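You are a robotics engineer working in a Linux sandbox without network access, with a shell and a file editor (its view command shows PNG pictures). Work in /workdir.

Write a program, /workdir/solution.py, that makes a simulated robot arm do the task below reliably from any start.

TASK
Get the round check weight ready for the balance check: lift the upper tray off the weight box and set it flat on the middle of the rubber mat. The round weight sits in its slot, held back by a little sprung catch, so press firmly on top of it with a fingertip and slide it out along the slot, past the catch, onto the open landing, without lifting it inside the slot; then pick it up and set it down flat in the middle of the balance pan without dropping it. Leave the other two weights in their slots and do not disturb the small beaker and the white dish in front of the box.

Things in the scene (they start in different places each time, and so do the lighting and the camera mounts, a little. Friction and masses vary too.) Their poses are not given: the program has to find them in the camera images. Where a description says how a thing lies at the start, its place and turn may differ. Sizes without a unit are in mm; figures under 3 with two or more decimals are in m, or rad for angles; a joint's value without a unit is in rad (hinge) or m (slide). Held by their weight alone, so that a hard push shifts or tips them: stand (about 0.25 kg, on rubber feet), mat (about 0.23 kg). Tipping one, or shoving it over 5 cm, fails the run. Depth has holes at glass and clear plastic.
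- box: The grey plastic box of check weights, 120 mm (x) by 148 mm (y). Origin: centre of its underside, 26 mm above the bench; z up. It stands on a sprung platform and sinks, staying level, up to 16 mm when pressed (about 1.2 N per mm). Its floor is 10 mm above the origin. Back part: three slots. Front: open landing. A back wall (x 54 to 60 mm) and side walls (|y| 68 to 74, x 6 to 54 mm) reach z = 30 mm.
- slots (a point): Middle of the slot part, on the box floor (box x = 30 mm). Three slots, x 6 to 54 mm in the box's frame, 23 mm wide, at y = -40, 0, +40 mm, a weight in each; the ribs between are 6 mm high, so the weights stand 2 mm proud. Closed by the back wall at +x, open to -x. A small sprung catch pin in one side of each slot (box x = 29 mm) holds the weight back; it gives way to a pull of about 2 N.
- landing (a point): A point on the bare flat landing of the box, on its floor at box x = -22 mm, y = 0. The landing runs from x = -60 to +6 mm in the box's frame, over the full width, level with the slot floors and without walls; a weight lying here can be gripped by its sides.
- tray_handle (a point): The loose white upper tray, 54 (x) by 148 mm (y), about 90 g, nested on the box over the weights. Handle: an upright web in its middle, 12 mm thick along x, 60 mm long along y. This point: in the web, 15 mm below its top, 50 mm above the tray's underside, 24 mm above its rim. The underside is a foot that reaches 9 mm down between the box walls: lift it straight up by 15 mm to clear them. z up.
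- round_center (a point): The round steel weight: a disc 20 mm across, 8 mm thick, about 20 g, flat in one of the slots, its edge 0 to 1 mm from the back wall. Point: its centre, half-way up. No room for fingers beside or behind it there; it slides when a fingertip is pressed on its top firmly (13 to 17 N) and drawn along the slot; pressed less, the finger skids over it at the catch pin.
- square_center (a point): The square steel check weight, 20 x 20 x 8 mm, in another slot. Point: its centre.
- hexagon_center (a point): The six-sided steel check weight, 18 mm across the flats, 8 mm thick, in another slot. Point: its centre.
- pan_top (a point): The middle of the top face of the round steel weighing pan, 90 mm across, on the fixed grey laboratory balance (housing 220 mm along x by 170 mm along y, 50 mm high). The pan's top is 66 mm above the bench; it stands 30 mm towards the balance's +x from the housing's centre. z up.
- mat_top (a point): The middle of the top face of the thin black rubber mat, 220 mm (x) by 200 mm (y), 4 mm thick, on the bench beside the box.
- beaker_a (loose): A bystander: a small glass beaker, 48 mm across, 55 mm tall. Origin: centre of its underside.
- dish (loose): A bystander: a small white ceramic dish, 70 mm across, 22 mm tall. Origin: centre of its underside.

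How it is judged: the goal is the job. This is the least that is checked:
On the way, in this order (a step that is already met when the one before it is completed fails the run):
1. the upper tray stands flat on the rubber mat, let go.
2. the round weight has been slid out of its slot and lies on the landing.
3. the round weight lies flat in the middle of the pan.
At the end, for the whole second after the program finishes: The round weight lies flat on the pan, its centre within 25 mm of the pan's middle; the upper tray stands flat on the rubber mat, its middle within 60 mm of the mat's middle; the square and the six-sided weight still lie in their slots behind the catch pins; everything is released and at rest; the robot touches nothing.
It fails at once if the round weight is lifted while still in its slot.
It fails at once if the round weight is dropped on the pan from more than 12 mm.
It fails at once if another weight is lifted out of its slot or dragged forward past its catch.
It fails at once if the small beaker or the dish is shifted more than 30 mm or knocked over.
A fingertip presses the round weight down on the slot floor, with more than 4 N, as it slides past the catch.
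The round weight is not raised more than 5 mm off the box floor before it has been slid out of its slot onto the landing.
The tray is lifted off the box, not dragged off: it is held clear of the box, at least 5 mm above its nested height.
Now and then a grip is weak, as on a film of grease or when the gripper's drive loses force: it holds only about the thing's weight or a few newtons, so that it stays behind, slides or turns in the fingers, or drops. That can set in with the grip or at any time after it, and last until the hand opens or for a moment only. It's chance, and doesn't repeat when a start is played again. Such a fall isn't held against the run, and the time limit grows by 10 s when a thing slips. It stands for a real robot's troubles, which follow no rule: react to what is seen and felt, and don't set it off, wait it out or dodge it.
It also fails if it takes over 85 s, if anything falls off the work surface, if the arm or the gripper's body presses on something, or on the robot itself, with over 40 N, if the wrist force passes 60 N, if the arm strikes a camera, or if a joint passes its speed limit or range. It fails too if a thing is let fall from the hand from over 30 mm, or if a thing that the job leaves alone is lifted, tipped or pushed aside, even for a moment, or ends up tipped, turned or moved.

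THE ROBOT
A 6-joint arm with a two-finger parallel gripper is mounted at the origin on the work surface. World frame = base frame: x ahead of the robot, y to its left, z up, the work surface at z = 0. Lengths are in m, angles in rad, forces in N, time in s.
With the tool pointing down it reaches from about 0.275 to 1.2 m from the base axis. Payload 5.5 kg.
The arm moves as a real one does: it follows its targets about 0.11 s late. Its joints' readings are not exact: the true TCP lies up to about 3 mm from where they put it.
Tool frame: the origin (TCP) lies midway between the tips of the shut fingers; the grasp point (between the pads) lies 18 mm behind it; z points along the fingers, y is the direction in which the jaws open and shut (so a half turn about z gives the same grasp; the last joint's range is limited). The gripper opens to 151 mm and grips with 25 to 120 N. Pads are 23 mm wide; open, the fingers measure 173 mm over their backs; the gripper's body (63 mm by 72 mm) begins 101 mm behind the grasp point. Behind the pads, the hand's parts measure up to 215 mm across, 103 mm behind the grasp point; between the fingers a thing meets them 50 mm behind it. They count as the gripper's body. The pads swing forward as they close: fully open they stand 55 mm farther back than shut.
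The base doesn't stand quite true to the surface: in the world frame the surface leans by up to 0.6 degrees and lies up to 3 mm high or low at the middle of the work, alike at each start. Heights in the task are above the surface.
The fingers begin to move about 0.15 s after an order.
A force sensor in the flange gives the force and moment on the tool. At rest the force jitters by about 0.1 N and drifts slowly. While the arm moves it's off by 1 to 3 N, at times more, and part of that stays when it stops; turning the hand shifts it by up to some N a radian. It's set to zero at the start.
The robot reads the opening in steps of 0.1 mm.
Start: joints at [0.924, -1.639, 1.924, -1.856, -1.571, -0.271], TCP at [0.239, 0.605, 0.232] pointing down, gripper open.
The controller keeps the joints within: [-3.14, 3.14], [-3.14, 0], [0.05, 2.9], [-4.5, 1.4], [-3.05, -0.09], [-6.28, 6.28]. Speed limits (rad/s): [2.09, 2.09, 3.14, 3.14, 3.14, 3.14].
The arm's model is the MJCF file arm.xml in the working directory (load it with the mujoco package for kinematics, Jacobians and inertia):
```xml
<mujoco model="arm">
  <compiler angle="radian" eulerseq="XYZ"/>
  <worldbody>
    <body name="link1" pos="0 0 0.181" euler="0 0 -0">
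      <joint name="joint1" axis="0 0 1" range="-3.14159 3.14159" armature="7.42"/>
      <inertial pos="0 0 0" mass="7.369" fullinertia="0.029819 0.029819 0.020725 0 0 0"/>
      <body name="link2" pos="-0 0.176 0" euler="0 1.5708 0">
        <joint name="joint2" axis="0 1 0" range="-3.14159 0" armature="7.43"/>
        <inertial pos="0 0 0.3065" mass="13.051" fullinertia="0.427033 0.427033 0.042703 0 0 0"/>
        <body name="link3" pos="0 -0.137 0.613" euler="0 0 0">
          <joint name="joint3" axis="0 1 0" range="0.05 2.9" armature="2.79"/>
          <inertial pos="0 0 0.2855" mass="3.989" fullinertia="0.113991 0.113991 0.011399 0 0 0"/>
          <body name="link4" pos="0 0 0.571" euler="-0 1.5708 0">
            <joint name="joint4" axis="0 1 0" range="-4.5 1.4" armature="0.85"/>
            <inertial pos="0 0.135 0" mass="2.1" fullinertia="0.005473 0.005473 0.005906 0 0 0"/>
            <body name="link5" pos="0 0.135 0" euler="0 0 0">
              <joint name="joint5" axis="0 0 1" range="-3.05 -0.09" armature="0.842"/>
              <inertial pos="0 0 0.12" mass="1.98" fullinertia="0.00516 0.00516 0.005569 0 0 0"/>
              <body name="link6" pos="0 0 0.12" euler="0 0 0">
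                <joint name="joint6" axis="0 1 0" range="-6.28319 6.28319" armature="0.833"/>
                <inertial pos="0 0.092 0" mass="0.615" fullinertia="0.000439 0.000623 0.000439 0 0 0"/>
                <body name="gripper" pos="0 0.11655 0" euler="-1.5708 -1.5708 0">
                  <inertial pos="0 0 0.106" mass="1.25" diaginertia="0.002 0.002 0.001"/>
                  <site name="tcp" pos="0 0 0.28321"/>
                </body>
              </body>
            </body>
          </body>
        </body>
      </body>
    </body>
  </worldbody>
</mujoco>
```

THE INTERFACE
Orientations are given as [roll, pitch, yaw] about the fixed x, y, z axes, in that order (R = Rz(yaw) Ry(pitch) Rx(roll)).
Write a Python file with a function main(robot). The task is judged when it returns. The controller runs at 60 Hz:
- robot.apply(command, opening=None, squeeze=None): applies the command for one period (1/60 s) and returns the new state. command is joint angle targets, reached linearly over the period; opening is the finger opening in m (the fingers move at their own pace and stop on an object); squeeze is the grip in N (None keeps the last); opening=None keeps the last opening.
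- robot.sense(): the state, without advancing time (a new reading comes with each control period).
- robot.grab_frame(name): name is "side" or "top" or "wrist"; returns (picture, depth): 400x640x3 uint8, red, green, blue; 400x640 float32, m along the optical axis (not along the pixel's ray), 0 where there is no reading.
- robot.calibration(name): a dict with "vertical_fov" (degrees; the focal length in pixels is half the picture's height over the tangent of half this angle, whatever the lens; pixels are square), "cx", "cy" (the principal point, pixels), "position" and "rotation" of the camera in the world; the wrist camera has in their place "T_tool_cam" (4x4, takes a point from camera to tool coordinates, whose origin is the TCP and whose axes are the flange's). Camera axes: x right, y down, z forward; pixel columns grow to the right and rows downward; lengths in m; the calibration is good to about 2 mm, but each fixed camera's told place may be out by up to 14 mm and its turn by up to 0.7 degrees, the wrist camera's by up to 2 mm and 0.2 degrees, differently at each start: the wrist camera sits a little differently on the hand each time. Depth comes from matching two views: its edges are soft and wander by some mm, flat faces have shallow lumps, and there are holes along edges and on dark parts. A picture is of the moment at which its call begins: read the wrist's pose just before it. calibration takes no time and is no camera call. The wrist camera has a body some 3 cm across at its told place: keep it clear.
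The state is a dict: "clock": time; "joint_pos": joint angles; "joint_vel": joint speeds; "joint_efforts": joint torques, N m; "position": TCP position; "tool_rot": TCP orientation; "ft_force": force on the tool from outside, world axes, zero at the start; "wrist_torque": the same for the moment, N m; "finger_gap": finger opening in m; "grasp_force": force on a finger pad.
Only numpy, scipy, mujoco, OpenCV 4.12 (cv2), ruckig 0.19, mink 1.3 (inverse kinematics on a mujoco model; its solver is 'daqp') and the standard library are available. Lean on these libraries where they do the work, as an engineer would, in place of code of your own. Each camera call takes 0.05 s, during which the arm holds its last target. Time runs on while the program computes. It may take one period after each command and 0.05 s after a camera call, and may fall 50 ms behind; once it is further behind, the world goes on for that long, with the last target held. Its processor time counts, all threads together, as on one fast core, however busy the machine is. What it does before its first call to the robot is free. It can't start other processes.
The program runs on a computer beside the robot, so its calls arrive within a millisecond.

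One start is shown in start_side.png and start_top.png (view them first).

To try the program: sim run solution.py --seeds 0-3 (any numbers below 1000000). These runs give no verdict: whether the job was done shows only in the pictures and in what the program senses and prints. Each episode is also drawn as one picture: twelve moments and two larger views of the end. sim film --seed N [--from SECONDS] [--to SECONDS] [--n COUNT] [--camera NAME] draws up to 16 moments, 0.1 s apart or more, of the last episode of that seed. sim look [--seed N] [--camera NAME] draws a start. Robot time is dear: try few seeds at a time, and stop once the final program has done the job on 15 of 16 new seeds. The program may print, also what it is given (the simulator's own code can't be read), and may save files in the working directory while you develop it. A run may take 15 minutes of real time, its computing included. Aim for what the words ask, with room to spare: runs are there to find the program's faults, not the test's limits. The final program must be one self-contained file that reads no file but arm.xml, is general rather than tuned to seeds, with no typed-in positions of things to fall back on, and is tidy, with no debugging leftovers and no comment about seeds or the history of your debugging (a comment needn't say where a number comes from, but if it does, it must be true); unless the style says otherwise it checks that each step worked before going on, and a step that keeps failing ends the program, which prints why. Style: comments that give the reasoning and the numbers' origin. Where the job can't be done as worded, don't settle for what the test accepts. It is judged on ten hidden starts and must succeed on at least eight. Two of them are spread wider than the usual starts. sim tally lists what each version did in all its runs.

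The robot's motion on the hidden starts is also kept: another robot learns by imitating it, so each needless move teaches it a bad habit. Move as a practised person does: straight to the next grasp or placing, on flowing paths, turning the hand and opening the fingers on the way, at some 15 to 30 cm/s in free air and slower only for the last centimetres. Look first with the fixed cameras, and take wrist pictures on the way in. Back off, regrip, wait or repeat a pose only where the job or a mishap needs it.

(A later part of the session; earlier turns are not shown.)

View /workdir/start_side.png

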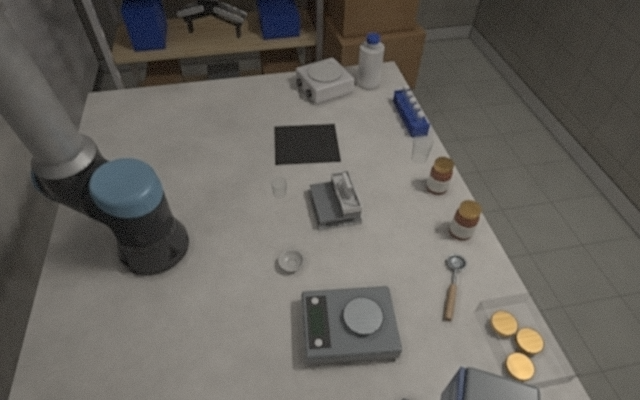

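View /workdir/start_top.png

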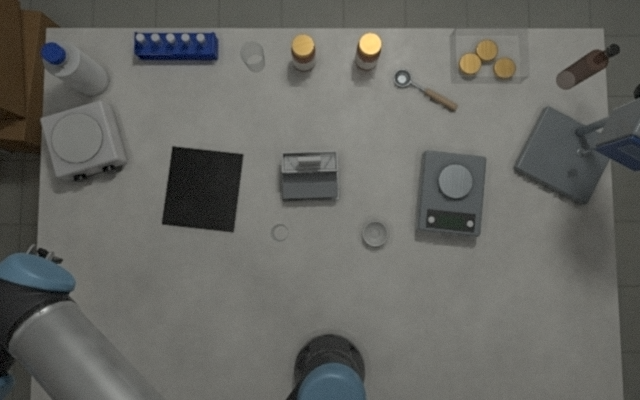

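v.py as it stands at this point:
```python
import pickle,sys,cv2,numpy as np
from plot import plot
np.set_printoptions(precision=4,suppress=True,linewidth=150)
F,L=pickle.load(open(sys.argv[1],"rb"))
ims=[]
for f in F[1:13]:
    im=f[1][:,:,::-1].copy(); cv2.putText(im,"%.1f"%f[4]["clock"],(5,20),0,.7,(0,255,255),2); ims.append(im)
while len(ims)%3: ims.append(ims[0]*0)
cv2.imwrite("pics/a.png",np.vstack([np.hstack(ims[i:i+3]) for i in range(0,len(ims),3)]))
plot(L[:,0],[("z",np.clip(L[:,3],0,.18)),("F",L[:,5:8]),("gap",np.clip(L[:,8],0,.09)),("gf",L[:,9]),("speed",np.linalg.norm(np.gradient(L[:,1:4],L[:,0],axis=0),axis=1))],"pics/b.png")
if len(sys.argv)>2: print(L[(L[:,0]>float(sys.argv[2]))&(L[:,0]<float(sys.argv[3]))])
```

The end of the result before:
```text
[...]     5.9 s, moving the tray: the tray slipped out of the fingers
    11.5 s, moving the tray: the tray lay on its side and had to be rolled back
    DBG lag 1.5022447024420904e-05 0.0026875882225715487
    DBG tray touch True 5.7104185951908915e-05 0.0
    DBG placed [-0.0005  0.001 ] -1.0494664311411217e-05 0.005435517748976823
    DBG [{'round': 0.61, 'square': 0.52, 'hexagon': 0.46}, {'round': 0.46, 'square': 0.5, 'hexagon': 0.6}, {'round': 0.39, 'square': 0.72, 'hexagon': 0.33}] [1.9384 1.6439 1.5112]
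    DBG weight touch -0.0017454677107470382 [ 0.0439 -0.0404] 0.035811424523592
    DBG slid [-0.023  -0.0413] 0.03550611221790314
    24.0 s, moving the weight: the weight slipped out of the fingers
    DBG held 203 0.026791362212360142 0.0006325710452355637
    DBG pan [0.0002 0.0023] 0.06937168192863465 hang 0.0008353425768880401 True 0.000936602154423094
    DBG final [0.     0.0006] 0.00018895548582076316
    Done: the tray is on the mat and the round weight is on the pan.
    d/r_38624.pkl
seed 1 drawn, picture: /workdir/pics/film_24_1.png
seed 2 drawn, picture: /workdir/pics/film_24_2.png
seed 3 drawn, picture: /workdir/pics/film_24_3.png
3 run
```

```bash
cd /workdir; python v.py d/r_35349.pkl 3.55 5.5 | awk 'NR%3==0'
```

View /workdir/pics/a.png

View /workdir/pics/film_24_3.png

```text
 [ 3.6     0.6739  0.1407 ...  0.0356  0.019   0.    ]
 [ 5.4667  0.6285 -0.149  ... -0.0506  0.0006  0.    ]
```

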